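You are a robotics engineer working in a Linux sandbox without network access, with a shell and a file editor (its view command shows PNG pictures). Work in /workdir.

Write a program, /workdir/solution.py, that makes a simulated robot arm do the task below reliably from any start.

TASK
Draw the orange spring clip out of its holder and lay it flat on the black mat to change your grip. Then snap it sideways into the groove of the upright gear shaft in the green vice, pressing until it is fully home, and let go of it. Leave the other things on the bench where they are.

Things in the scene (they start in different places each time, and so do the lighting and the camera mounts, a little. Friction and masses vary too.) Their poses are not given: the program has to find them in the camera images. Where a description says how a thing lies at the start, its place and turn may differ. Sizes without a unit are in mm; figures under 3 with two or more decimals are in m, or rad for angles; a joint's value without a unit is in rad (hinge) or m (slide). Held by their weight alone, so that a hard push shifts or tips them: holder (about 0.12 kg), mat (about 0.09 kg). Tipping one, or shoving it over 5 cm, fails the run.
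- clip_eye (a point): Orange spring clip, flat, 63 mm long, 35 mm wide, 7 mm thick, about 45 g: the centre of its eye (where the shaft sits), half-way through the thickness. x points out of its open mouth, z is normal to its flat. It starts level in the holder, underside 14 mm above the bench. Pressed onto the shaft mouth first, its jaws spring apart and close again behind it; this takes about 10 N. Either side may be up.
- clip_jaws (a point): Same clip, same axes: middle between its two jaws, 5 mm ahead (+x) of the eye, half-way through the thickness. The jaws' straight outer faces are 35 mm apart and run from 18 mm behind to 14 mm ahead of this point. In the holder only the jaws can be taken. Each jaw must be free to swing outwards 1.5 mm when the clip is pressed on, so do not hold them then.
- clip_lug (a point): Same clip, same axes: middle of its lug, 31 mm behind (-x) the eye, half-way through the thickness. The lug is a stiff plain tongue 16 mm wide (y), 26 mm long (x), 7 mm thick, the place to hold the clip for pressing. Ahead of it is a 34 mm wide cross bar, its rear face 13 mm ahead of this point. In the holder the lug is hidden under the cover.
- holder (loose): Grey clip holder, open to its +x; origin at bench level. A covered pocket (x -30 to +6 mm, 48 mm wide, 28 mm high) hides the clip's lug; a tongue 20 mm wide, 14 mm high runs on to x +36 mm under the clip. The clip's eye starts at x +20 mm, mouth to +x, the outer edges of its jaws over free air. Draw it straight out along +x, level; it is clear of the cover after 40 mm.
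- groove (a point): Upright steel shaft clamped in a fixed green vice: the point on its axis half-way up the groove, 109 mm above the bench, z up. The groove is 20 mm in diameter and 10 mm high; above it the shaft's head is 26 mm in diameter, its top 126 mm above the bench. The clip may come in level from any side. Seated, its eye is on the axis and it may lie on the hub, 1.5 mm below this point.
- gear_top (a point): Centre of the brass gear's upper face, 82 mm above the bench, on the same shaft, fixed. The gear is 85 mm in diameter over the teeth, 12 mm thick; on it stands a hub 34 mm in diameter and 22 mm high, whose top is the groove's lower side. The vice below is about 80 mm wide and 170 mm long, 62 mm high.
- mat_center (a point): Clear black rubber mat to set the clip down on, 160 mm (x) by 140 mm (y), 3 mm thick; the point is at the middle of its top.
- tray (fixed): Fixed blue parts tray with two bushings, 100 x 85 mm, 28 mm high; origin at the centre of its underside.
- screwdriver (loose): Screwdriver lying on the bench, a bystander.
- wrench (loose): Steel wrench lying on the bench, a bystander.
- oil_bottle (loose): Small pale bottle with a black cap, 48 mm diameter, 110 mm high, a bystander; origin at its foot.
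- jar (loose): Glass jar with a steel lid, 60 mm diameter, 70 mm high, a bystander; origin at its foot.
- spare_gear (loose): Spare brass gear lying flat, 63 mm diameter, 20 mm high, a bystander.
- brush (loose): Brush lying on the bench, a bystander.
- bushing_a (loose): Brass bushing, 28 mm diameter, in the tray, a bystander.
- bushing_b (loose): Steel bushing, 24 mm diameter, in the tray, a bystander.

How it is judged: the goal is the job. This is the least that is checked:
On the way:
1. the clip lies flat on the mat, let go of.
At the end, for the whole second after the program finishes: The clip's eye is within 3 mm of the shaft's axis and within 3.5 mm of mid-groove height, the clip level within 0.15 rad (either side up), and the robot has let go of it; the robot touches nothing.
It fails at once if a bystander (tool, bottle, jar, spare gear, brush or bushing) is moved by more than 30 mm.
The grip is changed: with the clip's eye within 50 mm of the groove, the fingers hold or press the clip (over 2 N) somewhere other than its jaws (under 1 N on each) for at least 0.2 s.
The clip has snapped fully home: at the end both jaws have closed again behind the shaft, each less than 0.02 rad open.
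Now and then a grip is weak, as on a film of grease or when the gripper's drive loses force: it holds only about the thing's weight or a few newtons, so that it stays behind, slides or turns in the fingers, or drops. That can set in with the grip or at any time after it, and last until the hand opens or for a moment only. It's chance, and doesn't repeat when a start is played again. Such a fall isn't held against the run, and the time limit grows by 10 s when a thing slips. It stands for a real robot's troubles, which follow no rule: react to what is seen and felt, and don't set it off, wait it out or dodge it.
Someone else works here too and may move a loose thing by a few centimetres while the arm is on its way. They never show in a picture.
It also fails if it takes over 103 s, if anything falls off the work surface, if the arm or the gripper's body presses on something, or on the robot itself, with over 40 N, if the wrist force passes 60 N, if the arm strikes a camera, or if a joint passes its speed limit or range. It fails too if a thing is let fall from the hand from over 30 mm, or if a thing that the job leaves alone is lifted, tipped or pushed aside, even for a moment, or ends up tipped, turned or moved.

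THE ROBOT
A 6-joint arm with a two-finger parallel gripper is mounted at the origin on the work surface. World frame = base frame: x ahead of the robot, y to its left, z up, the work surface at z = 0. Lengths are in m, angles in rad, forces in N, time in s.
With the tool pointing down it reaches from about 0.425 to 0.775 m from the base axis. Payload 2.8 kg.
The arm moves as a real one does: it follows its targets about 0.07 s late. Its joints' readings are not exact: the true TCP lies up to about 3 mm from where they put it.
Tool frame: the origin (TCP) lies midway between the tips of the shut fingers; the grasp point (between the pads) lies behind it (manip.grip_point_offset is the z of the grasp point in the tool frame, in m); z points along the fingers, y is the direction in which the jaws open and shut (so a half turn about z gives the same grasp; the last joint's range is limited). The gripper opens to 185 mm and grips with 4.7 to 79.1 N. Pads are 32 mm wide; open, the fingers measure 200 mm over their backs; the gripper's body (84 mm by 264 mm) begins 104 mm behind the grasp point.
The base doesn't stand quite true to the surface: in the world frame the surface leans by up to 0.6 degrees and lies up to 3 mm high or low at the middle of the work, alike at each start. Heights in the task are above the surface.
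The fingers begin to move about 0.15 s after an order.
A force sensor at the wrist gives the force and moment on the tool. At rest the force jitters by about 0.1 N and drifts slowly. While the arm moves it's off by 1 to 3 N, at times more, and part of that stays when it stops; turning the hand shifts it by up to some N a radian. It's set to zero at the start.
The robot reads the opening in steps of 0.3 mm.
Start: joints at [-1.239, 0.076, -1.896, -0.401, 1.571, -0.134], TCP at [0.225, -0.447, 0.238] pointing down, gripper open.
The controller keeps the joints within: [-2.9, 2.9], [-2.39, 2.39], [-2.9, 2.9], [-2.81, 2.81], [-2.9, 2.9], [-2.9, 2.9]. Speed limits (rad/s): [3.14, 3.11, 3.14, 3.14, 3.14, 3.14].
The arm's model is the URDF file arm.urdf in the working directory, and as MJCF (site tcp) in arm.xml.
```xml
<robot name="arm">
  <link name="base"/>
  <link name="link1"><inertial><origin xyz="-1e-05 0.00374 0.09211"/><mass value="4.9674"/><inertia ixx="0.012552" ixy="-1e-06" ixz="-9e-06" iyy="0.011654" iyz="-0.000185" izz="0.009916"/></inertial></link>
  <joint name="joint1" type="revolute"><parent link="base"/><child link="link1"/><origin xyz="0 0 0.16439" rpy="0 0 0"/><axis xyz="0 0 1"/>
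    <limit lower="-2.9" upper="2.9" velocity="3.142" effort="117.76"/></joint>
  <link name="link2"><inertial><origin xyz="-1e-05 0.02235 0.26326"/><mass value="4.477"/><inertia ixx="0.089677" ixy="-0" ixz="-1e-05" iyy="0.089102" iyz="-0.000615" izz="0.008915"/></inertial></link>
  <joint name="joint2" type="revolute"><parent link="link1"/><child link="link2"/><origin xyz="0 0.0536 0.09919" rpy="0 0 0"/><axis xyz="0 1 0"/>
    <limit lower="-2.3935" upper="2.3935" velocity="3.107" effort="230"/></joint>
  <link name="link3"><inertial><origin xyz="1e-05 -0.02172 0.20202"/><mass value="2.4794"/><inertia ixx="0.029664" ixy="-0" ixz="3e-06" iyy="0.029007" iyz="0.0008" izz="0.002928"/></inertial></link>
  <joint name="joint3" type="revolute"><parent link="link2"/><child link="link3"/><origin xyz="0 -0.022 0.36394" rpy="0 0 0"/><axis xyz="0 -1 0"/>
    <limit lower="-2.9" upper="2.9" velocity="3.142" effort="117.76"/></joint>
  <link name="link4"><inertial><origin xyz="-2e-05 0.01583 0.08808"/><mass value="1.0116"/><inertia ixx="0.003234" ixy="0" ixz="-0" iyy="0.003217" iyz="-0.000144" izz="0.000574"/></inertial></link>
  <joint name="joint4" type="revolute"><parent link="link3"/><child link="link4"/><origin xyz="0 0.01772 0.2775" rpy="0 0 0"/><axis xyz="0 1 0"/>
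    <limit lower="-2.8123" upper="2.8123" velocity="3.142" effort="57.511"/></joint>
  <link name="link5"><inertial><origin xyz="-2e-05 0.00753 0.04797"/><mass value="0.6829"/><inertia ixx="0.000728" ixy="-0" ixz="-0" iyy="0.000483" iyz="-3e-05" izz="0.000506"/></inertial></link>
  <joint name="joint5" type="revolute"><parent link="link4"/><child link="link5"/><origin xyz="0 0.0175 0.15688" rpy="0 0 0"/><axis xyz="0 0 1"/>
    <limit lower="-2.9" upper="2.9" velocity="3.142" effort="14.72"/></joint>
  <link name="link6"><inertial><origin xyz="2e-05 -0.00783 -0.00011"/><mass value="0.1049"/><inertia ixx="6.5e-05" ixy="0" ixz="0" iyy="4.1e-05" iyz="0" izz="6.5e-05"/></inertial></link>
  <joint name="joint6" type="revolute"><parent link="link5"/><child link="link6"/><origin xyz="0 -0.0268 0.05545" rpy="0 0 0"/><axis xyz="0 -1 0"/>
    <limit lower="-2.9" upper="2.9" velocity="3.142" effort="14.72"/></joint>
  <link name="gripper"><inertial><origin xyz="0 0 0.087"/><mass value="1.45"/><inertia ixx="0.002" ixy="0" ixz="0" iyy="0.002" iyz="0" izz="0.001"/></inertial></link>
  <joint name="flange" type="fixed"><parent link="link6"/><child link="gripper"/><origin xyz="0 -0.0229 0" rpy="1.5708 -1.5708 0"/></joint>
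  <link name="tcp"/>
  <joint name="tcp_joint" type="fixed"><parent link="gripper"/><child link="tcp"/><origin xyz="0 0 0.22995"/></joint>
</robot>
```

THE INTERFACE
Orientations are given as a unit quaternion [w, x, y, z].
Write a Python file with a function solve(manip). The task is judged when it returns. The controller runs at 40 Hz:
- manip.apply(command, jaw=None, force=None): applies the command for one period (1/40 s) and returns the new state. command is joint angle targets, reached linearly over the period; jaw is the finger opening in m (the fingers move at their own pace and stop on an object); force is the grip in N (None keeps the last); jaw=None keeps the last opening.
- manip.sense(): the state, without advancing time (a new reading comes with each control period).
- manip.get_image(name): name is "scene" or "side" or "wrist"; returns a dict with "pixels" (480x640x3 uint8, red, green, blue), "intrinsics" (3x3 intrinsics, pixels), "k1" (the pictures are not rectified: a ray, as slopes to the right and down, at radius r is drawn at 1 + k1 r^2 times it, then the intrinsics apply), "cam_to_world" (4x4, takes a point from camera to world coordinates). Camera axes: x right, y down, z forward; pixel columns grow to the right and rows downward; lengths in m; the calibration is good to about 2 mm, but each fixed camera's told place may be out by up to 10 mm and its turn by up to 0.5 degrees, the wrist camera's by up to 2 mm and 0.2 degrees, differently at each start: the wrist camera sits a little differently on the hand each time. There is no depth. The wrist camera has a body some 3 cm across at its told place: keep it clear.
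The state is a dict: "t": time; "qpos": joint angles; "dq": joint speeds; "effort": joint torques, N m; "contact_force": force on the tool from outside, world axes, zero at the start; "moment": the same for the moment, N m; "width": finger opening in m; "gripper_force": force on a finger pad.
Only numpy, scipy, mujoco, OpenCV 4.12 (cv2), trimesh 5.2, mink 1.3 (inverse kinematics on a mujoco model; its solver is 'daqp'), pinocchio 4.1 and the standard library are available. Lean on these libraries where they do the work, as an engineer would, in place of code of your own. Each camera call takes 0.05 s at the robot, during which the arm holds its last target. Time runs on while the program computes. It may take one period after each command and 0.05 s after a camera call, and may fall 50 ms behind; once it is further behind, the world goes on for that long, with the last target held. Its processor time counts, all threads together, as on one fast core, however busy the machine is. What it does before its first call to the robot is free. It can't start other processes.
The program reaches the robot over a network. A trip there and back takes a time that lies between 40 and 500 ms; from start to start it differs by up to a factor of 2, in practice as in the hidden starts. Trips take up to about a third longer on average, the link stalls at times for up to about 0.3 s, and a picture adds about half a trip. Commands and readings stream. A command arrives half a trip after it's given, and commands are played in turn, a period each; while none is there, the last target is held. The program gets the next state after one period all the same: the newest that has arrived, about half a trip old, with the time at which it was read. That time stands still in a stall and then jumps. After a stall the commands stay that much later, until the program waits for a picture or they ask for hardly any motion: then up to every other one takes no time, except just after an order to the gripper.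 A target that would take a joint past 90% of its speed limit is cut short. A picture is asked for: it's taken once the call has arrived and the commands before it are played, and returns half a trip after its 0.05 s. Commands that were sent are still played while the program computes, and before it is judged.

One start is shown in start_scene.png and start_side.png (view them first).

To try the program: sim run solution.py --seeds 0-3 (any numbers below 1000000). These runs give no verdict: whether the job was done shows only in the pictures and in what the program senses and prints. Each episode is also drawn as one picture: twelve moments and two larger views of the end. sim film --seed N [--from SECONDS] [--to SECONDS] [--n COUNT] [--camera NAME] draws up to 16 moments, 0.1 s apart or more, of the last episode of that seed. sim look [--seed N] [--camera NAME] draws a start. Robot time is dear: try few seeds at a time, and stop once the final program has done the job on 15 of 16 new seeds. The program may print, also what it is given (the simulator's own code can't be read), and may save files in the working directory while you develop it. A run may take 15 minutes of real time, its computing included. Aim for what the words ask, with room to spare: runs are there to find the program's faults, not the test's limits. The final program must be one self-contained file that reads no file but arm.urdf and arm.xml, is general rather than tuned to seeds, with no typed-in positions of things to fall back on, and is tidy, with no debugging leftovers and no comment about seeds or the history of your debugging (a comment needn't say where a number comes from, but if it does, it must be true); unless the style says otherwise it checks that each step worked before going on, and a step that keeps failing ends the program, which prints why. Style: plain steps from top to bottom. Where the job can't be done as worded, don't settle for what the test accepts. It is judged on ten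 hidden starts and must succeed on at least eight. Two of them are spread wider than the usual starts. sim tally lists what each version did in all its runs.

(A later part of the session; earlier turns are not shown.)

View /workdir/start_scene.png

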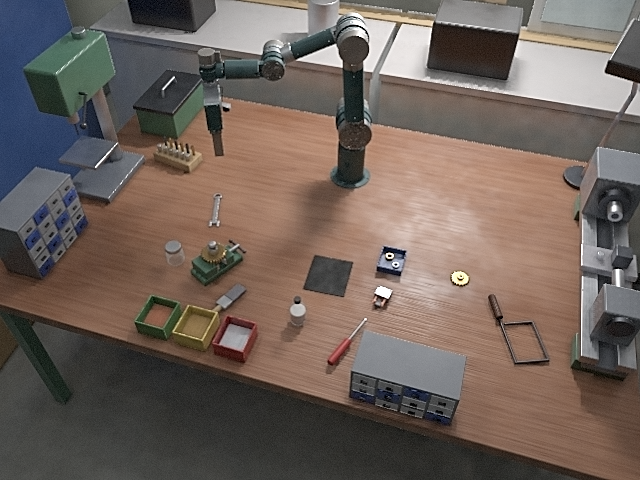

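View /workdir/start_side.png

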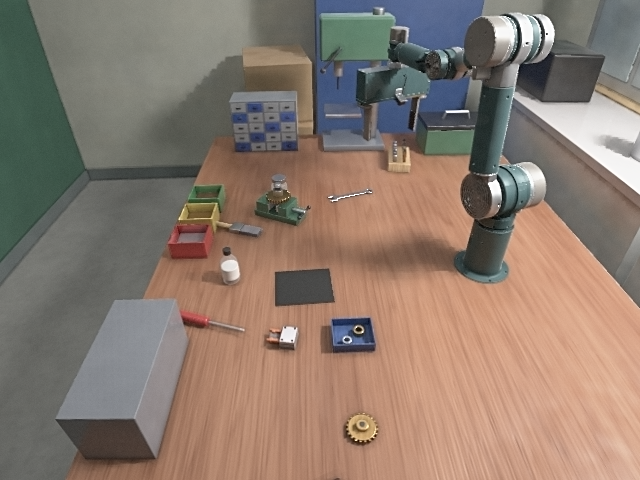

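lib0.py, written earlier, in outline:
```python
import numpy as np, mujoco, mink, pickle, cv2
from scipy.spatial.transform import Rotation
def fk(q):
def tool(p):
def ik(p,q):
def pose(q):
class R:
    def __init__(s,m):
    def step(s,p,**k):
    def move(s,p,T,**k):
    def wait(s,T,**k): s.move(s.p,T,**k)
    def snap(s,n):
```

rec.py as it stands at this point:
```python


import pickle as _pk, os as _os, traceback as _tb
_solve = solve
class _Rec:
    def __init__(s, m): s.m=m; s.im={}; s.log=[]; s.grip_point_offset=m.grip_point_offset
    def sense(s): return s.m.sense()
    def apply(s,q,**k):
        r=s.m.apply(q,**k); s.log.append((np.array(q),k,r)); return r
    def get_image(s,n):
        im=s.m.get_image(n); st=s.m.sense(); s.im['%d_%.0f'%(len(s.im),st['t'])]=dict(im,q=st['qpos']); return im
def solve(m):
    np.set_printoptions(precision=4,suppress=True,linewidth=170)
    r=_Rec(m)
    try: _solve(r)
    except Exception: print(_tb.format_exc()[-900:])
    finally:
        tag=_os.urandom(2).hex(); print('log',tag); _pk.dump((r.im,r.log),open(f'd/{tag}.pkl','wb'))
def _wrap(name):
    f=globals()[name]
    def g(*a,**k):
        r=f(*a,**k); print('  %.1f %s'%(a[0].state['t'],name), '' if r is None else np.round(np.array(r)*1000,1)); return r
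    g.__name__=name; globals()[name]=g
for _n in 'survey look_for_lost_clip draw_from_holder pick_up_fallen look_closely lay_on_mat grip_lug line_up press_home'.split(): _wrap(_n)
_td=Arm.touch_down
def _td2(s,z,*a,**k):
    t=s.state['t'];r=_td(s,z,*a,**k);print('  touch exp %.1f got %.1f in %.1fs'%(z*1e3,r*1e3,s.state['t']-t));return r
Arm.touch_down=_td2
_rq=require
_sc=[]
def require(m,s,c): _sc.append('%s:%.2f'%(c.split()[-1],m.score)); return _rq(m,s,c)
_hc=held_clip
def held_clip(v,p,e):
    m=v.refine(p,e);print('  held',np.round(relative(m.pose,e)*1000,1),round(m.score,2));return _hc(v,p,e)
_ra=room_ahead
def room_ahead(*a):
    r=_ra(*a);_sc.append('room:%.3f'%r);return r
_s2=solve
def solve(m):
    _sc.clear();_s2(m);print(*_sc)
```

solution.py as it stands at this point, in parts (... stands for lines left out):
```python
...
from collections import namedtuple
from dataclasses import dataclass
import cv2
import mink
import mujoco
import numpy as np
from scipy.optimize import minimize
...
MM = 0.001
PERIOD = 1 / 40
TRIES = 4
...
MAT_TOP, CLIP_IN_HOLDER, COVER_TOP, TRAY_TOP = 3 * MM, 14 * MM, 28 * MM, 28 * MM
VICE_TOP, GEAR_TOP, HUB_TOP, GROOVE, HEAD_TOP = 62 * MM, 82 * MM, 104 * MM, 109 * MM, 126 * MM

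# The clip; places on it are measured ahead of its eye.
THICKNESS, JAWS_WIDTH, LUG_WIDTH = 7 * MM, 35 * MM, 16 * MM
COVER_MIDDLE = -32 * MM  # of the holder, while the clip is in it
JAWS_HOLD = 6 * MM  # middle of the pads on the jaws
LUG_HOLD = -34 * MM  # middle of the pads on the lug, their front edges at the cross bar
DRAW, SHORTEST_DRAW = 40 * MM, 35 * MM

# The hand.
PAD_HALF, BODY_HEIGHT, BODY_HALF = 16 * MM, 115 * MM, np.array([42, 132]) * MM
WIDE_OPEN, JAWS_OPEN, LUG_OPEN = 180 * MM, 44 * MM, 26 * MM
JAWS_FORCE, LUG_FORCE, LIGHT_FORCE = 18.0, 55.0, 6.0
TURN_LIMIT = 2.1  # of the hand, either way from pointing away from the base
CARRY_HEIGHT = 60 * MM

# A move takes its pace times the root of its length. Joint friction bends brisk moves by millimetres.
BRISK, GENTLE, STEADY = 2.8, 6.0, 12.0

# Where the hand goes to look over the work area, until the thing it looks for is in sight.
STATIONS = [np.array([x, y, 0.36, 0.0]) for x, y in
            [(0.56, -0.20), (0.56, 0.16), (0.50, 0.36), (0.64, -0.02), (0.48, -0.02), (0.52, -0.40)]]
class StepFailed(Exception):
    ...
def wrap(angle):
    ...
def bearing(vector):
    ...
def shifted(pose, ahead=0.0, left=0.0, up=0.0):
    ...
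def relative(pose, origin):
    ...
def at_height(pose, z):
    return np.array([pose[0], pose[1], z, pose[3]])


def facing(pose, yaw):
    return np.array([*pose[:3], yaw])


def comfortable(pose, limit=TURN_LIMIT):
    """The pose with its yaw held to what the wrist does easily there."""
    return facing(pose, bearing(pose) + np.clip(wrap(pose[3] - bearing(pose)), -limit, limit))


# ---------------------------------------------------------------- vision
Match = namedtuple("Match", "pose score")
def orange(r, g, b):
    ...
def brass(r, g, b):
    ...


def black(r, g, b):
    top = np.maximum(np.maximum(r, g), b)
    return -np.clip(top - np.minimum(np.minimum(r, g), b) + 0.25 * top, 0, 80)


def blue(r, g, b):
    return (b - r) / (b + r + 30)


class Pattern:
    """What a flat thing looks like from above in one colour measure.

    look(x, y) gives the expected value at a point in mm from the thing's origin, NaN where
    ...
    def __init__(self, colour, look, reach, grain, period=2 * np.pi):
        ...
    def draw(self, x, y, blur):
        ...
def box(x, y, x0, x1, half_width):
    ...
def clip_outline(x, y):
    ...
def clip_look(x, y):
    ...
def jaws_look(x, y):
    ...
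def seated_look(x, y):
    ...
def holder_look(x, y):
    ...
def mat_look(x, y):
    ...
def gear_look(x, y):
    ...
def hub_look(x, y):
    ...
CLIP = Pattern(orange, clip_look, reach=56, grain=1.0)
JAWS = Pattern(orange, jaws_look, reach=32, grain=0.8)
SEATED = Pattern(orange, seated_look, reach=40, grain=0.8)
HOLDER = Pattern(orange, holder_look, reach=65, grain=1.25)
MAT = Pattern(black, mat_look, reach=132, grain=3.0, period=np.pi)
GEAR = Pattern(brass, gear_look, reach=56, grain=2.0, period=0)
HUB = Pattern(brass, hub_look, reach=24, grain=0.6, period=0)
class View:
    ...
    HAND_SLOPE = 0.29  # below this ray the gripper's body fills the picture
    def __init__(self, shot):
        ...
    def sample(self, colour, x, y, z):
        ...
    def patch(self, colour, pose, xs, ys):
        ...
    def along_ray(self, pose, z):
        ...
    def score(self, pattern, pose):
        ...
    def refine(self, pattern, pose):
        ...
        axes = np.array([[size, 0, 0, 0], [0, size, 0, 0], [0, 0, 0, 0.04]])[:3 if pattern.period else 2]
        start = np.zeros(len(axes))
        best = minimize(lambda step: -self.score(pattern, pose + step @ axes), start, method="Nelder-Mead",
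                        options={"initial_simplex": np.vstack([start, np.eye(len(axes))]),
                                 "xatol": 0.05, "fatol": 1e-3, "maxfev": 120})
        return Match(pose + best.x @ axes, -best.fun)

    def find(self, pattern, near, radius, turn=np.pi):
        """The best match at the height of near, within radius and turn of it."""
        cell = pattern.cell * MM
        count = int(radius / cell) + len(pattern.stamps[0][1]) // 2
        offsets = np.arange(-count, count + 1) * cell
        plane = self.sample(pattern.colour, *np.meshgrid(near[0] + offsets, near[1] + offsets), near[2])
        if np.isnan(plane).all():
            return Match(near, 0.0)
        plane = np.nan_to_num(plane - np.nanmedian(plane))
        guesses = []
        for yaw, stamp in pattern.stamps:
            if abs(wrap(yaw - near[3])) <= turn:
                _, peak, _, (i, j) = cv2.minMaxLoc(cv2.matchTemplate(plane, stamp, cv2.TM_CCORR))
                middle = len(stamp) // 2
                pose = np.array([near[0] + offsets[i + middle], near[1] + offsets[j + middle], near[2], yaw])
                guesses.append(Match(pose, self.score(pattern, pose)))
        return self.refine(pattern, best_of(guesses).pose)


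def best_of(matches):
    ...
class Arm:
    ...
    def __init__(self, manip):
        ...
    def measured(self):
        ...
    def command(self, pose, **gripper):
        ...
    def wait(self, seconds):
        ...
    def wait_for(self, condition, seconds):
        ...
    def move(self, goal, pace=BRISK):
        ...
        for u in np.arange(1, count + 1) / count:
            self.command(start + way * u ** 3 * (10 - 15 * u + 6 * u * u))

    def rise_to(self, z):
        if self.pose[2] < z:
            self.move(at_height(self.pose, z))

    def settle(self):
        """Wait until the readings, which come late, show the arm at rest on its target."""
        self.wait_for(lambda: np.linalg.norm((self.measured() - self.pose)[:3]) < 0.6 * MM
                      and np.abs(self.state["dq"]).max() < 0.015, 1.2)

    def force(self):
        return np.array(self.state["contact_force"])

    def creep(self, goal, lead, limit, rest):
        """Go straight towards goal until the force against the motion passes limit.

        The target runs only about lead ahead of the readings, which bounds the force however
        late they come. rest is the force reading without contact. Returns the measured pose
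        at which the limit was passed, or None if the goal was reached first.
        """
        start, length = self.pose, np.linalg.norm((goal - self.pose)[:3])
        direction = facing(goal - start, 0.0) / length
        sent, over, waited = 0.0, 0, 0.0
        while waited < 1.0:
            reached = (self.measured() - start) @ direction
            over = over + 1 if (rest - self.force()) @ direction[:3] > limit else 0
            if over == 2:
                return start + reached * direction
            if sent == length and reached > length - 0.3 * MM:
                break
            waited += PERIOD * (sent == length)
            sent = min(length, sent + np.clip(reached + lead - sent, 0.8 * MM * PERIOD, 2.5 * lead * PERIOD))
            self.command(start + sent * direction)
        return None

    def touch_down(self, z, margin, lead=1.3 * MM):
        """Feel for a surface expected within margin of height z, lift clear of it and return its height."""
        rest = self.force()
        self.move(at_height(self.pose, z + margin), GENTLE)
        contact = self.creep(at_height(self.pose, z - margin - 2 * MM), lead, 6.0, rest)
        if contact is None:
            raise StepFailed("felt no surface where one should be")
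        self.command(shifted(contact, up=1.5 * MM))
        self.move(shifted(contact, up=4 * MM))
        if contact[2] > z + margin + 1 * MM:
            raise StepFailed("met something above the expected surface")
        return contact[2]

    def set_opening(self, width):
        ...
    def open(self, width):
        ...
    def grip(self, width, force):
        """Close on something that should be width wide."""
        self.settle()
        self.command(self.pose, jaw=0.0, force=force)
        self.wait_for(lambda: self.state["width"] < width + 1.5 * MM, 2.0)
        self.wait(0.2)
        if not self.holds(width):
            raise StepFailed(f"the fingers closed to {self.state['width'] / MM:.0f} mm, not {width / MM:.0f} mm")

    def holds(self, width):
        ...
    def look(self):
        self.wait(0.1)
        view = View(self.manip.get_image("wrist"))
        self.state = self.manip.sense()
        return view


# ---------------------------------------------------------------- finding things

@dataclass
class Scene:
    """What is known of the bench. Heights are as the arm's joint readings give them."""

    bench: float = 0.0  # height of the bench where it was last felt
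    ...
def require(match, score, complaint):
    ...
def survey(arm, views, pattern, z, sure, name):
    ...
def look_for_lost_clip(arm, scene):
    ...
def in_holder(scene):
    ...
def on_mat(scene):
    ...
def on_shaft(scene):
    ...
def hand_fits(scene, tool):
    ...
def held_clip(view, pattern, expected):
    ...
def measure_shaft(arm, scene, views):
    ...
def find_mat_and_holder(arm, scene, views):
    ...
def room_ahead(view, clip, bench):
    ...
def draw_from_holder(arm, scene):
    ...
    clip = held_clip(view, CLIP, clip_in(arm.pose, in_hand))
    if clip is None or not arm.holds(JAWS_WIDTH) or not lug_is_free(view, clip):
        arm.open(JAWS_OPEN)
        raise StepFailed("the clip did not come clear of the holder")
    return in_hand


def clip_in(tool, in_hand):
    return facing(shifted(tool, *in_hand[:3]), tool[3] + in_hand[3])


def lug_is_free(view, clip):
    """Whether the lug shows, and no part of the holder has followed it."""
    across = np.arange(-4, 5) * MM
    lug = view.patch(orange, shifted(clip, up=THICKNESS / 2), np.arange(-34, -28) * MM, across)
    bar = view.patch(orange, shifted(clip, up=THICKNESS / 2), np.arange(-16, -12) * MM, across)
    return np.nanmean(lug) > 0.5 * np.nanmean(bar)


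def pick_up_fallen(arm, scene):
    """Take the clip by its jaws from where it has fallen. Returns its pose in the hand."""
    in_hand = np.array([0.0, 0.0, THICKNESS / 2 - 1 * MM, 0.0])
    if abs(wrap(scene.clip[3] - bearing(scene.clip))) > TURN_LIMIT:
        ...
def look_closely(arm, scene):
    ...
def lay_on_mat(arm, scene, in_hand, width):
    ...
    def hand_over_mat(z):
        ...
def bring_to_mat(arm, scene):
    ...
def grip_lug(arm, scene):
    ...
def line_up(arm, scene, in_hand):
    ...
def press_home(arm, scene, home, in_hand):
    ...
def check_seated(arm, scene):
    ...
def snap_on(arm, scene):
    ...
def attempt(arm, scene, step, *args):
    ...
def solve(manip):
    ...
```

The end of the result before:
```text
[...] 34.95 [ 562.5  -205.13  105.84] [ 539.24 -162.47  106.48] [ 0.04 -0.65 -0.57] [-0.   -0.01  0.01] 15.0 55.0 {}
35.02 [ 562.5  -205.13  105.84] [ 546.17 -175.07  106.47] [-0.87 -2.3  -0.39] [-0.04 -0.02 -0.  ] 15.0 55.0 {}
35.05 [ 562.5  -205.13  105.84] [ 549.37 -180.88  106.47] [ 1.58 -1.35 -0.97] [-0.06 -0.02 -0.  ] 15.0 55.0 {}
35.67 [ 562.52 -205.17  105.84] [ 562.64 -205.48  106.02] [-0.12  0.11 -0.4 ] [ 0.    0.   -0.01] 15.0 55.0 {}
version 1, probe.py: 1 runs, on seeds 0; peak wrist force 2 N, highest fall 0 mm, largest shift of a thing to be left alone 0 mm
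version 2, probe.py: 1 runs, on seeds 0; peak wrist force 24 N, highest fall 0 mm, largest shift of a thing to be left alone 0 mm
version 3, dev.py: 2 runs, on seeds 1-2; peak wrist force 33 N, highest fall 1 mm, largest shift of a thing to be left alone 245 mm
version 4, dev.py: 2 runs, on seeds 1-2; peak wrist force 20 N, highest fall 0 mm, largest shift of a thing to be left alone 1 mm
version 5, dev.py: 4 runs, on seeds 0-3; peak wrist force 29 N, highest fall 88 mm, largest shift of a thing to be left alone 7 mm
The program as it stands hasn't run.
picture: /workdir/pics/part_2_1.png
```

```bash
cd /workdir; cat > t2.py <<'E'
from solution import *
import pickle,time,sys
from lib0 import pose
np.set_printoptions(precision=3,suppress=True)
for f in sys.argv[1:]:
    im=pickle.load(open(f'd/{f}.pkl','rb'))[0]
    for k in im:
        p=pose(im[k]['q'])
        v=View(im[k]);m=v.refine(JAWS,shifted(p,.034,0,.0023))
        if not (.1<p[2]<.12 and m.score>.6):continue
        zs=np.arange(-.016,.02,.002);sc=np.array([v.refine(JAWS,v.along_ray(m.pose,m.pose[2]+z)).score for z in zs]);i=sc.argmax();s=slice(max(0,i-3),i+4);c=np.polyfit(zs[s],sc[s],2)
        print(f,k,round(m.score,2),round(sc.max(),2),'dz %.1f'%(-c[1]/2/c[0]*1e3))
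E
python t2.py 0978 3ddd 8c85 5a6e
```

```text
0978 8_40 0.82 0.82 dz 0.8
3ddd 7_36 0.78 0.8 dz -6.9
3ddd 8_47 0.91 0.92 dz -4.6
3ddd 11_60 0.82 0.82 dz -0.1
8c85 8_43 0.77 0.77 dz -1.2
5a6e 8_41 0.88 0.88 dz 0.8
```

```bash
cd /workdir; cat > t3.py <<'E'
from solution import *
import pickle,time,sys
from lib0 import pose
np.set_printoptions(precision=3,suppress=True)
def warm(r,g,b): return (r-b)/(r+b+20)
for f in sys.argv[1:]:
    im=pickle.load(open(f'd/{f}.pkl','rb'))[0]
    for k in im:
        p=pose(im[k]['q']);v=View(im[k])
        if .009<p[2]<.016:
            m=v.refine(CLIP,shifted(p,-.006,0,.0043));t=shifted(m.pose,up=.0035);a=np.arange(-4,5)*MM
            print(f,k,round(m.score,2),'mouth',v.patch(warm,t,np.arange(-6,-2)*MM,a).mean().round(3),'ahead',v.patch(warm,t,np.arange(12,18)*MM,a).mean().round(3),'lug',np.nanmean(v.patch(warm,t,np.arange(-34,-28)*MM,a)).round(3))
        if .03<p[2]<.04 and int(k.split('_')[0])<6:
            h=v.find(HOLDER,shifted(at_height(p,p[2]-.014),.032),.05,.5);j=v.find(JAWS,shifted(h.pose,up=-.0035),.02,.3);print('   holder',round(h.score,2),relative(j.pose,h.pose)*1e3)
E
python t3.py 3dc2 92ae 0779 2b47 0978 3ddd 8c85 5a6e
```

```text
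   holder 0.87 [  0.539   0.179  -3.5   -20.516]
3dc2 5_18 0.47 mouth 0.024 ahead 0.039 lug 0.01
3dc2 6_20 0.7 mouth 0.047 ahead 0.253 lug 0.119
   holder 0.86 [  0.342   0.554  -3.5   -14.411]
92ae 5_20 0.47 mouth 0.046 ahead 0.022 lug 0.007
92ae 6_22 0.73 mouth 0.093 ahead 0.254 lug 0.065
   holder 0.88 [  0.417   0.219  -3.5   -16.149]
0779 5_22 0.47 mouth 0.012 ahead 0.036 lug 0.01
0779 6_25 0.72 mouth 0.237 ahead 0.245 lug 0.256
   holder 0.88 [ 0.175  0.52  -3.5   -6.971]
2b47 5_23 0.46 mouth 0.042 ahead 0.02 lug 0.007
2b47 6_27 0.82 mouth 0.278 ahead 0.263 lug 0.243
   holder 0.88 [ 0.256  0.335 -3.5   -8.858]
0978 5_24 0.81 mouth 0.244 ahead 0.254 lug 0.309
   holder 0.87 [  0.244   0.161  -3.5   -19.729]
3ddd 4_22 0.72 mouth 0.235 ahead 0.242 lug 0.255
   holder 0.87 [ 0.164  0.421 -3.5   -2.356]
8c85 5_26 0.81 mouth 0.283 ahead 0.264 lug 0.243
   holder 0.85 [ 0.27   0.269 -3.5   -2.194]
5a6e 5_24 0.9 mouth 0.333 ahead 0.189 lug 0.267
```

```bash
cd /workdir; python - <<'E'
s=open('solution.py').read()
s=s[:s.index("# ---------------------------------------------------------------- finding things")]
def rep(a,b):
    global s
    assert s.count(a)==1,a
    s=s.replace(a,b)
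rep('''def blue(r, g, b):
    return (b - r) / (b + r + 30)
''','''def warmth(r, g, b):
    """Positive for the wood and the clip, near zero for grey things, negative for the blue tray."""
    return (r - b) / (r + b + 20)
''')
rep("DRAW, SHORTEST_DRAW = 40 * MM, 35 * MM","DRAW, SHORTEST_DRAW = 40 * MM, 34 * MM")
rep('''CARRY_HEIGHT = 60 * MM
''','''CAMERA_AHEAD = 68 * MM
CARRY_HEIGHT, ABOVE_ALL = 60 * MM, 145 * MM  # over the tray and the holder; over the shaft and the bottle
''')
rep('''def comfortable(''','''def clip_in(tool, in_hand):
    """The pose of a clip that is at in_hand relative to the tool."""
    return facing(shifted(tool, *in_hand[:3]), tool[3] + in_hand[3])


def distance(a, b):
    """Seen from above."""
    return np.hypot(*(a - b)[:2])


def comfortable(''')
rep('''    def settle(self):''','''    def travel(self, goal):
        """Go to goal over the top of everything on the bench."""
        self.rise_to(ABOVE_ALL)
        self.move(at_height(goal, max(goal[2], ABOVE_ALL)))
        if goal[2] < ABOVE_ALL:
            self.move(goal)

    def settle(self):''')
rep('''        if contact[2] > z + margin + 1 * MM:
            raise StepFailed("met something above the expected surface")
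''','')
rep('''        self.command(self.pose, jaw=0.0, force=force)
        self.wait_for(lambda: self.state["width"] < width + 1.5 * MM, 2.0)
        self.wait(0.2)
        if not self.holds(width):
            raise StepFailed(f"the fingers closed to {self.state['width'] / MM:.0f} mm, not {width / MM:.0f} mm")
''','''        opening = self.state["width"]
        self.command(self.pose, jaw=0.0, force=force)
        self.wait_for(lambda: self.state["width"] < width + 1.5 * MM, 2.0)
        self.wait(0.2)
        if not self.holds(width):
            closed = self.state["width"]
            self.open(opening)
            raise StepFailed(f"the fingers closed to {closed / MM:.0f} mm, not {width / MM:.0f} mm")
''')
rep('''    def find(self, pattern''','''    def fit_height(self, pattern, pose, offsets):
        """The best match among heights offset from that of pose, told by the pattern's apparent size."""
        return best_of([self.refine(pattern, self.along_ray(pose, pose[2] + dz)) for dz in offsets])

    def find(self, pattern''')
rep("def creep(self, goal, lead, limit, rest):","def creep(self, goal, lead, limit, rest):")
rep('''        limit(''','') if 0 else None
rep('''rest is the force reading without contact. Returns the measured pose
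        at which the limit was passed, or None if the goal was reached first.''','''limit is a function of the distance still to go, and rest is the force
        reading without contact. Returns the measured pose at which the limit was passed, or
        None if the goal was reached first.''')
rep("@ direction[:3] > limit else 0","@ direction[:3] > limit(length - reached) else 0")
rep("lead, 6.0, rest)","lead, lambda _: 6.0, rest)")
s+='''# ---------------------------------------------------------------- what is where

@dataclass
class Scene:
    """What is known of the bench. Heights are as the arm's joint readings give them."""

    bench: float = 0.0  # height of the bench where it was last felt
    shaft: np.ndarray = None  # the top of its head
    mat: np.ndarray = None  # the middle of its top
    holder: np.ndarray = None  # the top of the clip's eye when the clip is fully in it
    clip: np.ndarray = None  # the eye, half-way through the thickness; None after a mishap
    in_hand: np.ndarray = None  # the clip's pose relative to the tool while it is gripped


def require(match, score, complaint):
    if match.score < score:
        raise StepFailed(f"{complaint} (match {match.score:.2f})")
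    return match.pose


def survey(arm, views, pattern, z, sure, name):
    """Find a thing from the stations, going on to the next until the match is sure."""
    matches = []
    for index, station in enumerate(STATIONS):
        if index == len(views):
            arm.set_opening(WIDE_OPEN)
            arm.travel(station)
            views.append(arm.look())
        matches.append(views[index].find(pattern, at_height(station, z), radius=0.3))
        if matches[-1].score > sure:
            break
    return require(best_of(matches), 0.85 * sure, f"can't find the {name}")


def in_holder(scene):
    ahead, left, _, turn = relative(scene.clip, scene.holder)
    return -5 * MM < ahead < 30 * MM and abs(left) < 6 * MM and abs(turn) < 0.3


def on_mat(scene):
    corners = [shifted(scene.clip, x * MM, y * MM) for x, y in [(19, 17), (19, -17), (-44, 8), (-44, -8)]]
    return all((abs(relative(corner, scene.mat)[:2]) < [80 * MM, 70 * MM]).all() for corner in corners)


def in_groove(scene):
    return distance(scene.clip, scene.shaft) < 25 * MM and -30 * MM < scene.clip[2] - scene.shaft[2] < -8 * MM


def hand_fits(scene, tool, opening):
    """Whether the wrist can take this pose with fingers and body clear of the shaft and its gear."""
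    ahead, left, up, _ = relative(scene.shaft, tool)
    body, fingers = (np.linalg.norm(np.maximum(np.abs([ahead, left]) - half, 0))
                     for half in (BODY_HALF, [PAD_HALF, opening / 2 + 12 * MM]))
    return (abs(wrap(tool[3] - bearing(tool))) <= TURN_LIMIT
            and (up < BODY_HEIGHT - 6 * MM or body > 18 * MM)
            and (up < 6 * MM or fingers > (20 if up < HEAD_TOP - GEAR_TOP + 10 * MM else 46) * MM))


def held_clip(view, pattern, expected):
    """The pose of the clip if it sits in the fingers as expected, else None."""
    match = view.refine(pattern, expected)
    ahead, left, _, turn = relative(match.pose, expected)
    return match.pose if match.score > 0.6 and np.hypot(ahead, left) < 6 * MM and abs(turn) < 0.15 else None


def room_ahead(view, scene):
    """How far the fingers on the clip's jaws can go ahead before they would meet the tray."""
    ways = np.arange(0, 50) * MM
    front = at_height(shifted(scene.clip, JAWS_HOLD + PAD_HALF), scene.bench + TRAY_TOP)
    blocked = (view.patch(warmth, front, ways, np.arange(-29, 30) * MM) < -0.09).sum(axis=0) >= 2
    return ways[blocked.argmax()] if blocked.any() else np.inf


def holder_stayed(view, clip):
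    """Whether the drawn clip shows no grey cover over its lug and no grey tongue in its eye."""
    lug, eye, mouth = (np.nanmean(view.patch(warmth, shifted(clip, x * MM, up=THICKNESS / 2),
                                             np.arange(-2, 3) * MM, np.arange(-4, 5) * MM)) for x in (-31, -4, 15))
    return min(lug, eye) > 0.6 * mouth - 0.03


def search_for_clip(arm, scene):
    """Find the clip again after a mishap, wherever it has come to rest."""
    arm.rise_to(ABOVE_ALL)
    arm.set_opening(WIDE_OPEN)
    for place in (arm.pose, scene.mat, scene.shaft, scene.holder):
        arm.travel(shifted(facing(at_height(place, 0.24), bearing(place)), ahead=-15 * MM))
        view = arm.look()
        holder = view.find(HOLDER, scene.holder, radius=0.06, turn=0.9)
        if holder.score > 0.7:
            scene.holder = holder.pose
            jaws = view.find(JAWS, shifted(scene.holder, 12 * MM), radius=0.02, turn=0.3)
            scene.clip = jaws.pose
            if jaws.score > 0.55 and in_holder(scene):
                return
        heights = scene.bench + np.array([0.0, VICE_TOP, GEAR_TOP + 15 * MM]) + THICKNESS
        match = best_of([view.find(CLIP, at_height(place, z), radius=0.22) for z in heights])
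        if match.score > 0.55:
            return measure_fallen_clip(arm, scene, match.pose)
    raise StepFailed("can't find the clip")


def measure_fallen_clip(arm, scene, near):
    """Get the loose clip's pose and height from close by."""
    z = max(near[2] + 55 * MM, scene.shaft[2] + 12 * MM if distance(near, scene.shaft) < 0.2 else 0.0)
    arm.set_opening(100 * MM)
    arm.travel(at_height(shifted(facing(near, bearing(near)), -45 * MM), z))
    view = arm.look()
    pose = view.find(CLIP, near, radius=0.04, turn=0.5).pose
    pose = require(view.fit_height(CLIP, pose, np.arange(-35, 41, 5) * MM), 0.55, "can't see the fallen clip")
    scene.clip = view.along_ray(pose, max(pose[2] - THICKNESS / 2, scene.bench + THICKNESS / 2))
    mat = view.find(MAT, scene.mat, radius=0.05, turn=0.5)
    if mat.score > 0.7:
        scene.mat = mat.pose


# ---------------------------------------------------------------- single moves

def draw_from_holder(arm, scene):
    """Take the clip by its jaws and draw it straight out."""
    def see_holder(view):
        scene.holder = require(view.find(HOLDER, scene.holder, radius=0.06, turn=0.9), 0.65, "can't see the holder")

    def over_cover(height):
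        return at_height(shifted(scene.holder, COVER_MIDDLE), scene.bench + COVER_TOP + height)

    # Feel the cover's height, then look again from just above it.
    arm.set_opening(JAWS_OPEN)
    arm.travel(over_cover(25 * MM))
    see_holder(arm.look())
    arm.set_opening(20 * MM)
    arm.move(over_cover(20 * MM))
    scene.bench = arm.touch_down(scene.bench + COVER_TOP, margin=4.5 * MM) - COVER_TOP
    arm.set_opening(JAWS_OPEN)
    arm.move(over_cover(8 * MM))
    view = arm.look()
    scene.holder = at_height(scene.holder, scene.bench + CLIP_IN_HOLDER + THICKNESS)
    see_holder(view)
    if distance(over_cover(0.0), arm.pose) > 12 * MM:
        raise StepFailed("the holder has been moved")
    jaws = view.find(JAWS, shifted(scene.holder, 12 * MM, up=-THICKNESS / 2), radius=0.02, turn=0.3)
    scene.clip = require(jaws, 0.55, "can't see the clip's jaws")

    # Where the tray is in the way the draw is cut short, and if that won't do the holder is eased back first.
    drawn = max(0.0, relative(scene.clip, scene.holder)[0] - 2 * MM)
    room = room_ahead(view, scene) - 2 * MM
    draw = np.clip(room + drawn, SHORTEST_DRAW, DRAW) - drawn
    if draw - room > 20 * MM:
        raise StepFailed("the tray leaves no room to draw the clip")

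    hold = at_height(shifted(scene.clip, JAWS_HOLD), scene.bench + CLIP_IN_HOLDER - 0.8 * MM)
    arm.move(at_height(hold, arm.pose[2]))
    arm.move(hold, GENTLE)
    arm.grip(JAWS_WIDTH, JAWS_FORCE)
    in_hand = relative(scene.clip, hold)
    if draw > room:
        arm.move(shifted(hold, room - draw - drawn - 2 * MM), STEADY)
    arm.move(shifted(hold, min(draw, room), up=0.4 * MM), STEADY)

    view = arm.look()
    clip = held_clip(view, CLIP, clip_in(arm.pose, in_hand))
    if clip is None or not arm.holds(JAWS_WIDTH) or not holder_stayed(view, clip):
        arm.open(JAWS_OPEN)
        raise StepFailed("the clip did not come clear of the holder")
    scene.in_hand = in_hand


def pick_up_fallen_clip(arm, scene):
    """Take the clip from where it has fallen, by its jaws or, if the hand has no room there, by its lug."""
    grips = [(shifted(scene.clip, ahead) + [0, 0, -THICKNESS / 2, turn], width)
             for ahead, width in [(0.0, JAWS_WIDTH), (LUG_HOLD - 4 * MM, LUG_WIDTH)] for turn in (0.0, np.pi)]
    grips = [(hold, width) for hold, width in grips if hand_fits(scene, hold, width + 12 * MM)]
    if not grips:
        raise StepFailed("the clip lies too close to the shaft for the hand")
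    hold, width = grips[0]
    arm.set_opening(width + 12 * MM)
    arm.move(at_height(hold, arm.pose[2]))
    arm.move(shifted(hold, up=30 * MM))
    floor = arm.touch_down(hold[2], margin=9 * MM, lead=2 * MM)
    arm.move(at_height(hold, floor + 1 * MM), GENTLE)
    arm.grip(width, JAWS_FORCE)
    scene.in_hand = at_height(relative(scene.clip, hold), THICKNESS / 2 - 1 * MM)


def lift(arm, z):
    arm.move(shifted(arm.pose, up=9 * MM), GENTLE)
    arm.rise_to(z)


def lay_on_mat(arm, scene):
    """Carry the held clip to the mat, set it down with its mouth towards the shaft and let go."""
    in_hand, width = scene.in_hand, arm.state["width"]

    def over_mat(height):
        mouth = comfortable(facing(scene.mat, bearing(scene.shaft - scene.mat)), 1.6)[3]
        yaw = comfortable(facing(scene.mat, mouth - in_hand[3]))[3]
        eye = shifted(facing(scene.mat, yaw + in_hand[3]), 12 * MM)
        return at_height(shifted(facing(eye, yaw), -in_hand[0]), scene.bench + MAT_TOP + height)

    z = scene.bench + (ABOVE_ALL if distance(arm.pose, scene.shaft) < 0.12 else CARRY_HEIGHT)
    lift(arm, z)
    arm.move(at_height(over_mat(0.0), arm.pose[2]))
    view = arm.look()
    if not arm.holds(width):
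        raise StepFailed("the clip fell on the way to the mat")
    scene.mat = require(view.find(MAT, scene.mat, radius=0.06, turn=0.6), 0.5, "can't see the mat")

    if scene.clip is not None and held_clip(view, CLIP, clip_in(arm.pose, in_hand)) is not None:
        arm.move(over_mat(20 * MM))
    else:
        # It may hang: sweep it down in a light grip, away from its low end, so that it swings flat on the mat.
        overhang = np.sign(in_hand[0] - 12 * MM * np.cos(in_hand[3]))
        arm.move(shifted(over_mat(60 * MM), overhang * 52 * MM))
        arm.command(arm.pose, force=LIGHT_FORCE)
        arm.move(over_mat(8 * MM), GENTLE)
    level = arm.touch_down(scene.bench + MAT_TOP, margin=3.5 * MM)
    scene.bench, scene.mat = level - MAT_TOP, at_height(scene.mat, level)
    arm.move(at_height(arm.pose, level + 1 * MM), GENTLE)
    arm.wait(0.1)
    arm.open(JAWS_OPEN + 4 * MM)
    scene.clip, scene.in_hand = at_height(clip_in(arm.pose, in_hand), level + THICKNESS / 2), None

    arm.move(at_height(arm.pose, level + 25 * MM))
    arm.move(at_height(shifted(comfortable(scene.clip), LUG_HOLD - 5 * MM), level + 25 * MM))
    view = arm.look()
    scene.clip = require(view.find(CLIP, scene.clip, radius=0.06), 0.7, "the clip is not lying flat")
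    scene.mat = require(view.find(MAT, scene.mat, radius=0.05, turn=0.5), 0.5, "can't see the mat")
    if not on_mat(scene):
        raise StepFailed("the clip is not on the mat")


def grip_lug(arm, scene):
    """Take the clip by its lug, after sliding the open fingers up against the cross bar."""
    hold = shifted(scene.clip, LUG_HOLD, up=1.2 * MM - THICKNESS / 2)
    behind = shifted(hold, -4.5 * MM)
    arm.set_opening(LUG_OPEN)
    arm.move(at_height(behind, arm.pose[2]))
    if arm.pose[2] > hold[2] + 30 * MM:
        arm.move(shifted(behind, up=25 * MM))
    arm.move(behind, GENTLE)
    arm.move(shifted(hold, 0.5 * MM), GENTLE)
    arm.grip(LUG_WIDTH, LUG_FORCE)
    scene.in_hand = np.array([-LUG_HOLD, 0.0, scene.clip[2] - arm.measured()[2], 0.0])


def line_up(arm, scene):
    """Bring the held clip level with the groove, on the side of the mat."""
    heading = comfortable(facing(scene.shaft, bearing(scene.shaft - scene.mat)), 1.6)
    groove = shifted(heading, up=GROOVE - HEAD_TOP)
    before = shifted(groove, -scene.in_hand[0] - 44 * MM, up=-scene.in_hand[2])
    lift(arm, before[2])
    arm.move(before)
    view = arm.look()
    if not arm.holds(LUG_WIDTH):
        raise StepFailed("the clip fell on the way to the shaft")
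    scene.clip = held_clip(view, JAWS, clip_in(arm.pose, scene.in_hand))
    if scene.clip is None:
        raise StepFailed("the clip has turned in the fingers")
    if view.fit_height(JAWS, scene.clip, np.arange(-10, 5, 2) * MM).pose[2] < scene.clip[2] - 5 * MM:
        raise StepFailed("the clip droops in the fingers")
    hub = view.find(HUB, shifted(groove, up=HUB_TOP - GROOVE), radius=0.01)
    scene.shaft = at_height(require(hub, 0.6, "can't see the hub"), scene.shaft[2])


def press_home(arm, scene):
    """Press the clip on until the shaft is felt at the back of its eye, then let go."""
    home = arm.pose + [*(scene.shaft - scene.clip)[:2], 0, 0]
    if distance(home, arm.pose) > 34 * MM:
        arm.move(shifted(home, -33 * MM), GENTLE)
    rest = arm.force()

    # Until the jaws meet the groove there should be no force at all.
    stop = arm.creep(shifted(home, -1.5 * MM), 3.5 * MM, lambda to_go: 6.0 if to_go > 16 * MM else 18.0, rest)
    if stop is not None and distance(home, stop) > 4 * MM:
        arm.command(stop)
        arm.move(shifted(home, -44 * MM), GENTLE)
        raise StepFailed("the clip did not enter the groove")
    if stop is None:
        stop = arm.creep(shifted(home, 3 * MM), 1.5 * MM, lambda _: 7.0, rest)
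    if stop is not None:
        arm.move(shifted(stop, -0.5 * MM))

    arm.open(LUG_OPEN + 4 * MM)
    scene.in_hand = None
    arm.move(shifted(arm.pose, -8 * MM))
    arm.move(shifted(home, -LUG_HOLD - CAMERA_AHEAD, up=35 * MM))


def check_seated(arm, scene):
    groove = facing(shifted(scene.shaft, up=GROOVE - HEAD_TOP), arm.pose[3])
    clip = require(arm.look().find(SEATED, groove, radius=0.02, turn=0.5), 0.6, "the clip is not on the shaft")
    gap = distance(clip, groove)
    if gap > 2 * MM:
        raise StepFailed(f"the clip's eye is {gap / MM:.1f} mm from the shaft's axis")
    print(f"The clip is seated, its eye {gap / MM:.1f} mm from the shaft's axis.")


# ---------------------------------------------------------------- the job

def measure_shaft(arm, scene, views):
    """Find the shaft's axis by eye and the top of its head by touch."""
    gear = survey(arm, views, GEAR, GEAR_TOP, 0.62, "gear")
    above = facing(at_height(gear, ABOVE_ALL), bearing(gear))
    arm.set_opening(4 * MM)
    arm.travel(shifted(above, -CAMERA_AHEAD))
    hub = require(arm.look().find(HUB, at_height(gear, HUB_TOP), radius=0.025), 0.7, "can't see the hub")
    arm.move(facing(at_height(hub, ABOVE_ALL), above[3]))
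    scene.shaft = at_height(hub, arm.touch_down(HEAD_TOP, margin=4.5 * MM))
    scene.bench = scene.shaft[2] - HEAD_TOP


def find_mat_and_holder(arm, scene, views):
    scene.mat = survey(arm, views, MAT, scene.bench + MAT_TOP, 0.85, "mat")
    scene.holder = survey(arm, views, HOLDER, scene.bench + CLIP_IN_HOLDER + THICKNESS, 0.78, "holder")
    scene.clip = scene.holder


def bring_clip_to_mat(arm, scene):
    """Lay the clip on the mat: from the holder or, after a mishap, from the fingers or where it fell."""
    if scene.in_hand is None or arm.state["width"] < LUG_WIDTH / 2:
        scene.in_hand = None
        if scene.clip is None:
            search_for_clip(arm, scene)
        if in_groove(scene):
            scene.clip = at_height(scene.clip, scene.shaft[2] + GROOVE - HEAD_TOP - 1 * MM)
            return
        if in_holder(scene):
            draw_from_holder(arm, scene)
        elif on_mat(scene) and hand_fits(scene, shifted(scene.clip, LUG_HOLD), LUG_OPEN):
            scene.clip = at_height(scene.clip, scene.mat[2] + THICKNESS / 2)
            return
        else:
            pick_up_fallen_clip(arm, scene)
    lay_on_mat(arm, scene)


def snap_clip_on(arm, scene):
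    """Take the clip from the mat by its lug and press it into the groove."""
    if scene.clip is None:
        bring_clip_to_mat(arm, scene)
    grip_lug(arm, scene)
    if not in_groove(scene):
        line_up(arm, scene)
    press_home(arm, scene)
    check_seated(arm, scene)


def attempt(step, arm, scene, *args):
    """Run a step; if it fails, run it again without trusting where the clip was."""
    for _ in range(TRIES):
        try:
            return step(arm, scene, *args)
        except StepFailed as trouble:
            print(f"At {arm.state['t']:.0f} s, in {step.__name__}: {trouble}.")
            scene.clip = None
    raise StepFailed(f"{step.__name__} failed {TRIES} times")


def solve(manip):
    arm, scene, views = Arm(manip), Scene(), []
    try:
        attempt(measure_shaft, arm, scene, views)
        attempt(find_mat_and_holder, arm, scene, views)
        attempt(bring_clip_to_mat, arm, scene)
        attempt(snap_clip_on, arm, scene)
    except StepFailed as trouble:
        print(f"Giving up: {trouble}.")
'''
open('solution.py','w').write(s)
r=open('rec.py').read()
r=r.replace("'survey look_for_lost_clip draw_from_holder pick_up_fallen look_closely lay_on_mat grip_lug line_up press_home'","'survey search_for_clip draw_from_holder pick_up_fallen_clip lay_on_mat line_up press_home'")
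r=r.replace("'' if r is None else","(np.round(a[1].clip*1000,1) if name[:3]=='sea' else '') if r is None else")
r=r.replace("print('log',tag);","print('log',tag,'weak at',sorted({round(l[2]['t']) for p,l in zip(r.log,r.log[1:]) if p[2]['gripper_force']>15 and l[2]['gripper_force']<.7*p[2]['gripper_force'] and l[2]['width']<p[2]['width']+.001}));")
open('rec.py','w').write(r)
E
cat solution.py rec.py > dev.py; sim run dev.py --seeds 4-9
```

```text
seed 4: ran (59.61 s, 0.17 s of it while the program computed)
  peaks (forces smoothed over 0.04 s; joint_speed as a share of its limit): {'wrist_N': 32.53, 'joint_speed': 0.49}
  printed:
      2.5 survey [ 495.1 -169.8   82.     0. ]
      touch exp 126.0 got 124.6 in 4.7s
      10.4 survey [469.2   5.4   1.6 -62.2]
      13.4 survey [560.8 142.8  19.6 350. ]
      touch exp 26.6 got 27.8 in 3.5s
      held [ 0.8 -0.1  0.   0.9] 0.84
      27.7 draw_from_holder 
      held [-0.2  0.2  0.   2.9] 0.86
      touch exp 2.8 got 1.8 in 4.1s
      39.4 lay_on_mat 
      held [  1.    0.2   0.  -11.4] 0.85
      46.4 line_up 
      57.2 press_home 
    The clip is seated, its eye 0.4 mm from the shaft's axis.
    log 8436 weak at [36, 37, 56]
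    gear:0.76 hub:0.96 mat:0.93 holder:0.91 holder:0.89 holder:0.88 jaws:0.80 room:inf mat:0.68 flat:0.91 mat:0.80 hub:0.96 shaft:0.93
seed 5: ran (74.96 s, 0.57 s of it while the program computed)
  peaks (forces smoothed over 0.04 s; joint_speed as a share of its limit): {'wrist_N': 23.31, 'joint_speed': 0.58}
  printed:
      2.5 survey [689.6 -85.8  82.    0. ]
      touch exp 126.0 got 126.3 in 4.2s
      9.9 survey [ 462.  -117.9    3.3 3049.5]
      12.8 survey [ 563.3  311.5   21.3 5725.7]
      touch exp 28.3 got 28.8 in 4.1s
      held [-0.2 -0.5  0.  -0.3] 0.84
      28.2 draw_from_holder 
      held [ 0.6 -1.   0.  -7. ] 0.83
      touch exp 3.8 got 1.4 in 4.9s
      40.7 lay_on_mat 
    At 48 s, in snap_clip_on: the clip fell on the way to the shaft.
      53.3 search_for_clip [ 475.5 -116.5    6.9  128.7]
      held [ 2.5  0.2  0.  10.6] 0.84
      61.2 line_up 
      72.4 press_home 
    The clip is seated, its eye 0.9 mm from the shaft's axis.
    log f493 weak at [39, 44]
    gear:0.78 hub:0.97 mat:0.98 holder:0.87 holder:0.88 holder:0.83 jaws:0.87 room:inf mat:0.70 flat:0.96 mat:0.78 clip:0.96 hub:0.97 shaft:0.93
seed 6: ran (61.45 s, 0.24 s of it while the program computed)
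  peaks (forces smoothed over 0.04 s; joint_speed as a share of its limit): {'wrist_N': 26.02, 'joint_speed': 0.38}
  printed:
      2.7 survey [ 576.7 -329.    82.     0. ]
      touch exp 126.0 got 124.8 in 4.9s
      10.6 survey [479.   71.6   1.8 -34. ]
      14.1 survey [568.2 370.8  19.8 375.1]
      touch exp 26.8 got 29.0 in 3.3s
      held [-1.1 -0.3  0.   0.9] 0.87
      28.5 draw_from_holder 
      held [ 0.6 -0.8  0.  -1.7] 0.87
      touch exp 4.0 got 2.1 in 4.4s
      40.7 lay_on_mat 
      held [ 0.2 -0.6  0.   6.7] 0.88
      48.0 line_up 
      58.9 press_home 
    The clip is seated, its eye 0.3 mm from the shaft's axis.
    log c48b weak at [38, 58]
    gear:0.75 hub:0.97 mat:0.87 holder:0.87 holder:0.89 holder:0.86 jaws:0.78 room:inf mat:0.71 flat:0.94 mat:0.82 hub:0.97 shaft:0.92
seed 7: ran (65.77 s, 0.57 s of it while the program computed)
  peaks (forces smoothed over 0.04 s; joint_speed as a share of its limit): {'wrist_N': 27.28, 'joint_speed': 0.74}
  printed:
      2.4 survey [ 501.  -215.8   82.     0. ]
      touch exp 126.0 got 124.5 in 4.1s
      9.4 survey [428.4  -1.1   1.5  68.5]
      9.4 survey [ 609.9   43.3   19.5 5794.8]
      touch exp 26.5 got 28.0 in 3.2s
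      held [-0.6  0.7  0.  -0.4] 0.85
      23.4 draw_from_holder 
      held [-0.   0.6  0.   0. ] 0.86
      touch exp 3.0 got 1.4 in 3.9s
      34.0 lay_on_mat 
    At 40 s, in snap_clip_on: the clip fell on the way to the shaft.
      45.8 search_for_clip [ 433.8  -11.6    6.9 5044.5]
      held [ 0.5  0.6  0.  -7.2] 0.84
      53.9 line_up 
      63.4 press_home 
    The clip is seated, its eye 0.5 mm from the shaft's axis.
    log df1b weak at [31, 32, 37, 62]
    gear:0.79 hub:0.96 mat:0.93 holder:0.85 holder:0.90 holder:0.87 jaws:0.81 room:inf mat:0.73 flat:0.95 mat:0.84 clip:0.96 hub:0.96 shaft:0.94
seed 8: ran (54.85 s, 0.17 s of it while the program computed)
  peaks (forces smoothed over 0.04 s; joint_speed as a share of its limit): {'wrist_N': 29.69, 'joint_speed': 0.4}; upsets: ['mat was moved 16 mm at 29.2 s']
  printed:
      2.6 survey [ 457.9 -298.3   82.     0. ]
      touch exp 126.0 got 124.0 in 4.3s
      9.9 survey [ 427.8 -101.1    1.   -24.4]
      13.2 survey [ 390.6  260.    19.  6022.6]
      touch exp 26.0 got 27.1 in 3.2s
      held [-0.   0.6  0.  -0.9] 0.85
      26.8 draw_from_holder 
      held [-0.2 -0.   0.  -1.7] 0.85
      touch exp 2.1 got 1.2 in 3.5s
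      37.2 lay_on_mat 
      held [ -0.3   0.2   0.  -10.7] 0.89
      43.7 line_up 
      52.6 press_home 
    The clip is seated, its eye 0.3 mm from the shaft's axis.
    log d5ce weak at [35]
    gear:0.72 hub:0.97 mat:0.99 holder:0.85 holder:0.90 holder:0.88 jaws:0.82 room:inf mat:0.74 flat:0.95 mat:0.82 hub:0.98 shaft:0.93
seed 9: ran (58.6 s, 0.19 s of it while the program computed)
  peaks (forces smoothed over 0.04 s; joint_speed as a share of its limit): {'wrist_N': 28.61, 'joint_speed': 0.34}; upsets: ['mat was moved 22 mm at 30.1 s']
  printed:
      2.5 survey [ 589.2 -266.5   82.     0. ]
      touch exp 126.0 got 125.0 in 4.5s
      9.9 survey [481.9  19.5   2.   86.4]
      13.1 survey [ 548.6  324.9   20.  5865.5]
      touch exp 27.0 got 28.7 in 3.4s
      held [-1.1 -0.7  0.  -6.2] 0.9
      27.8 draw_from_holder 
      held [ -0.6  -0.9   0.  -12.8] 0.87
      touch exp 3.7 got 1.8 in 4.2s
      39.3 lay_on_mat 
      held [ 0.5 -0.6  0.  10.6] 0.88
      46.2 line_up 
      56.2 press_home 
    The clip is seated, its eye 0.4 mm from the shaft's axis.
    log 14be weak at [36, 37, 55]
    gear:0.77 hub:0.97 mat:0.89 holder:0.86 holder:0.85 holder:0.83 jaws:0.83 room:inf mat:0.70 flat:0.92 mat:0.81 hub:0.97 shaft:0.93
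seed 4 drawn, picture: /workdir/pics/film_16_4.png
seed 5 drawn, picture: /workdir/pics/film_16_5.png
seed 6 drawn, picture: /workdir/pics/film_16_6.png
seed 7 drawn, picture: /workdir/pics/film_16_7.png
seed 8 drawn, picture: /workdir/pics/film_16_8.png
seed 9 drawn, picture: /workdir/pics/film_16_9.png
6 run
```

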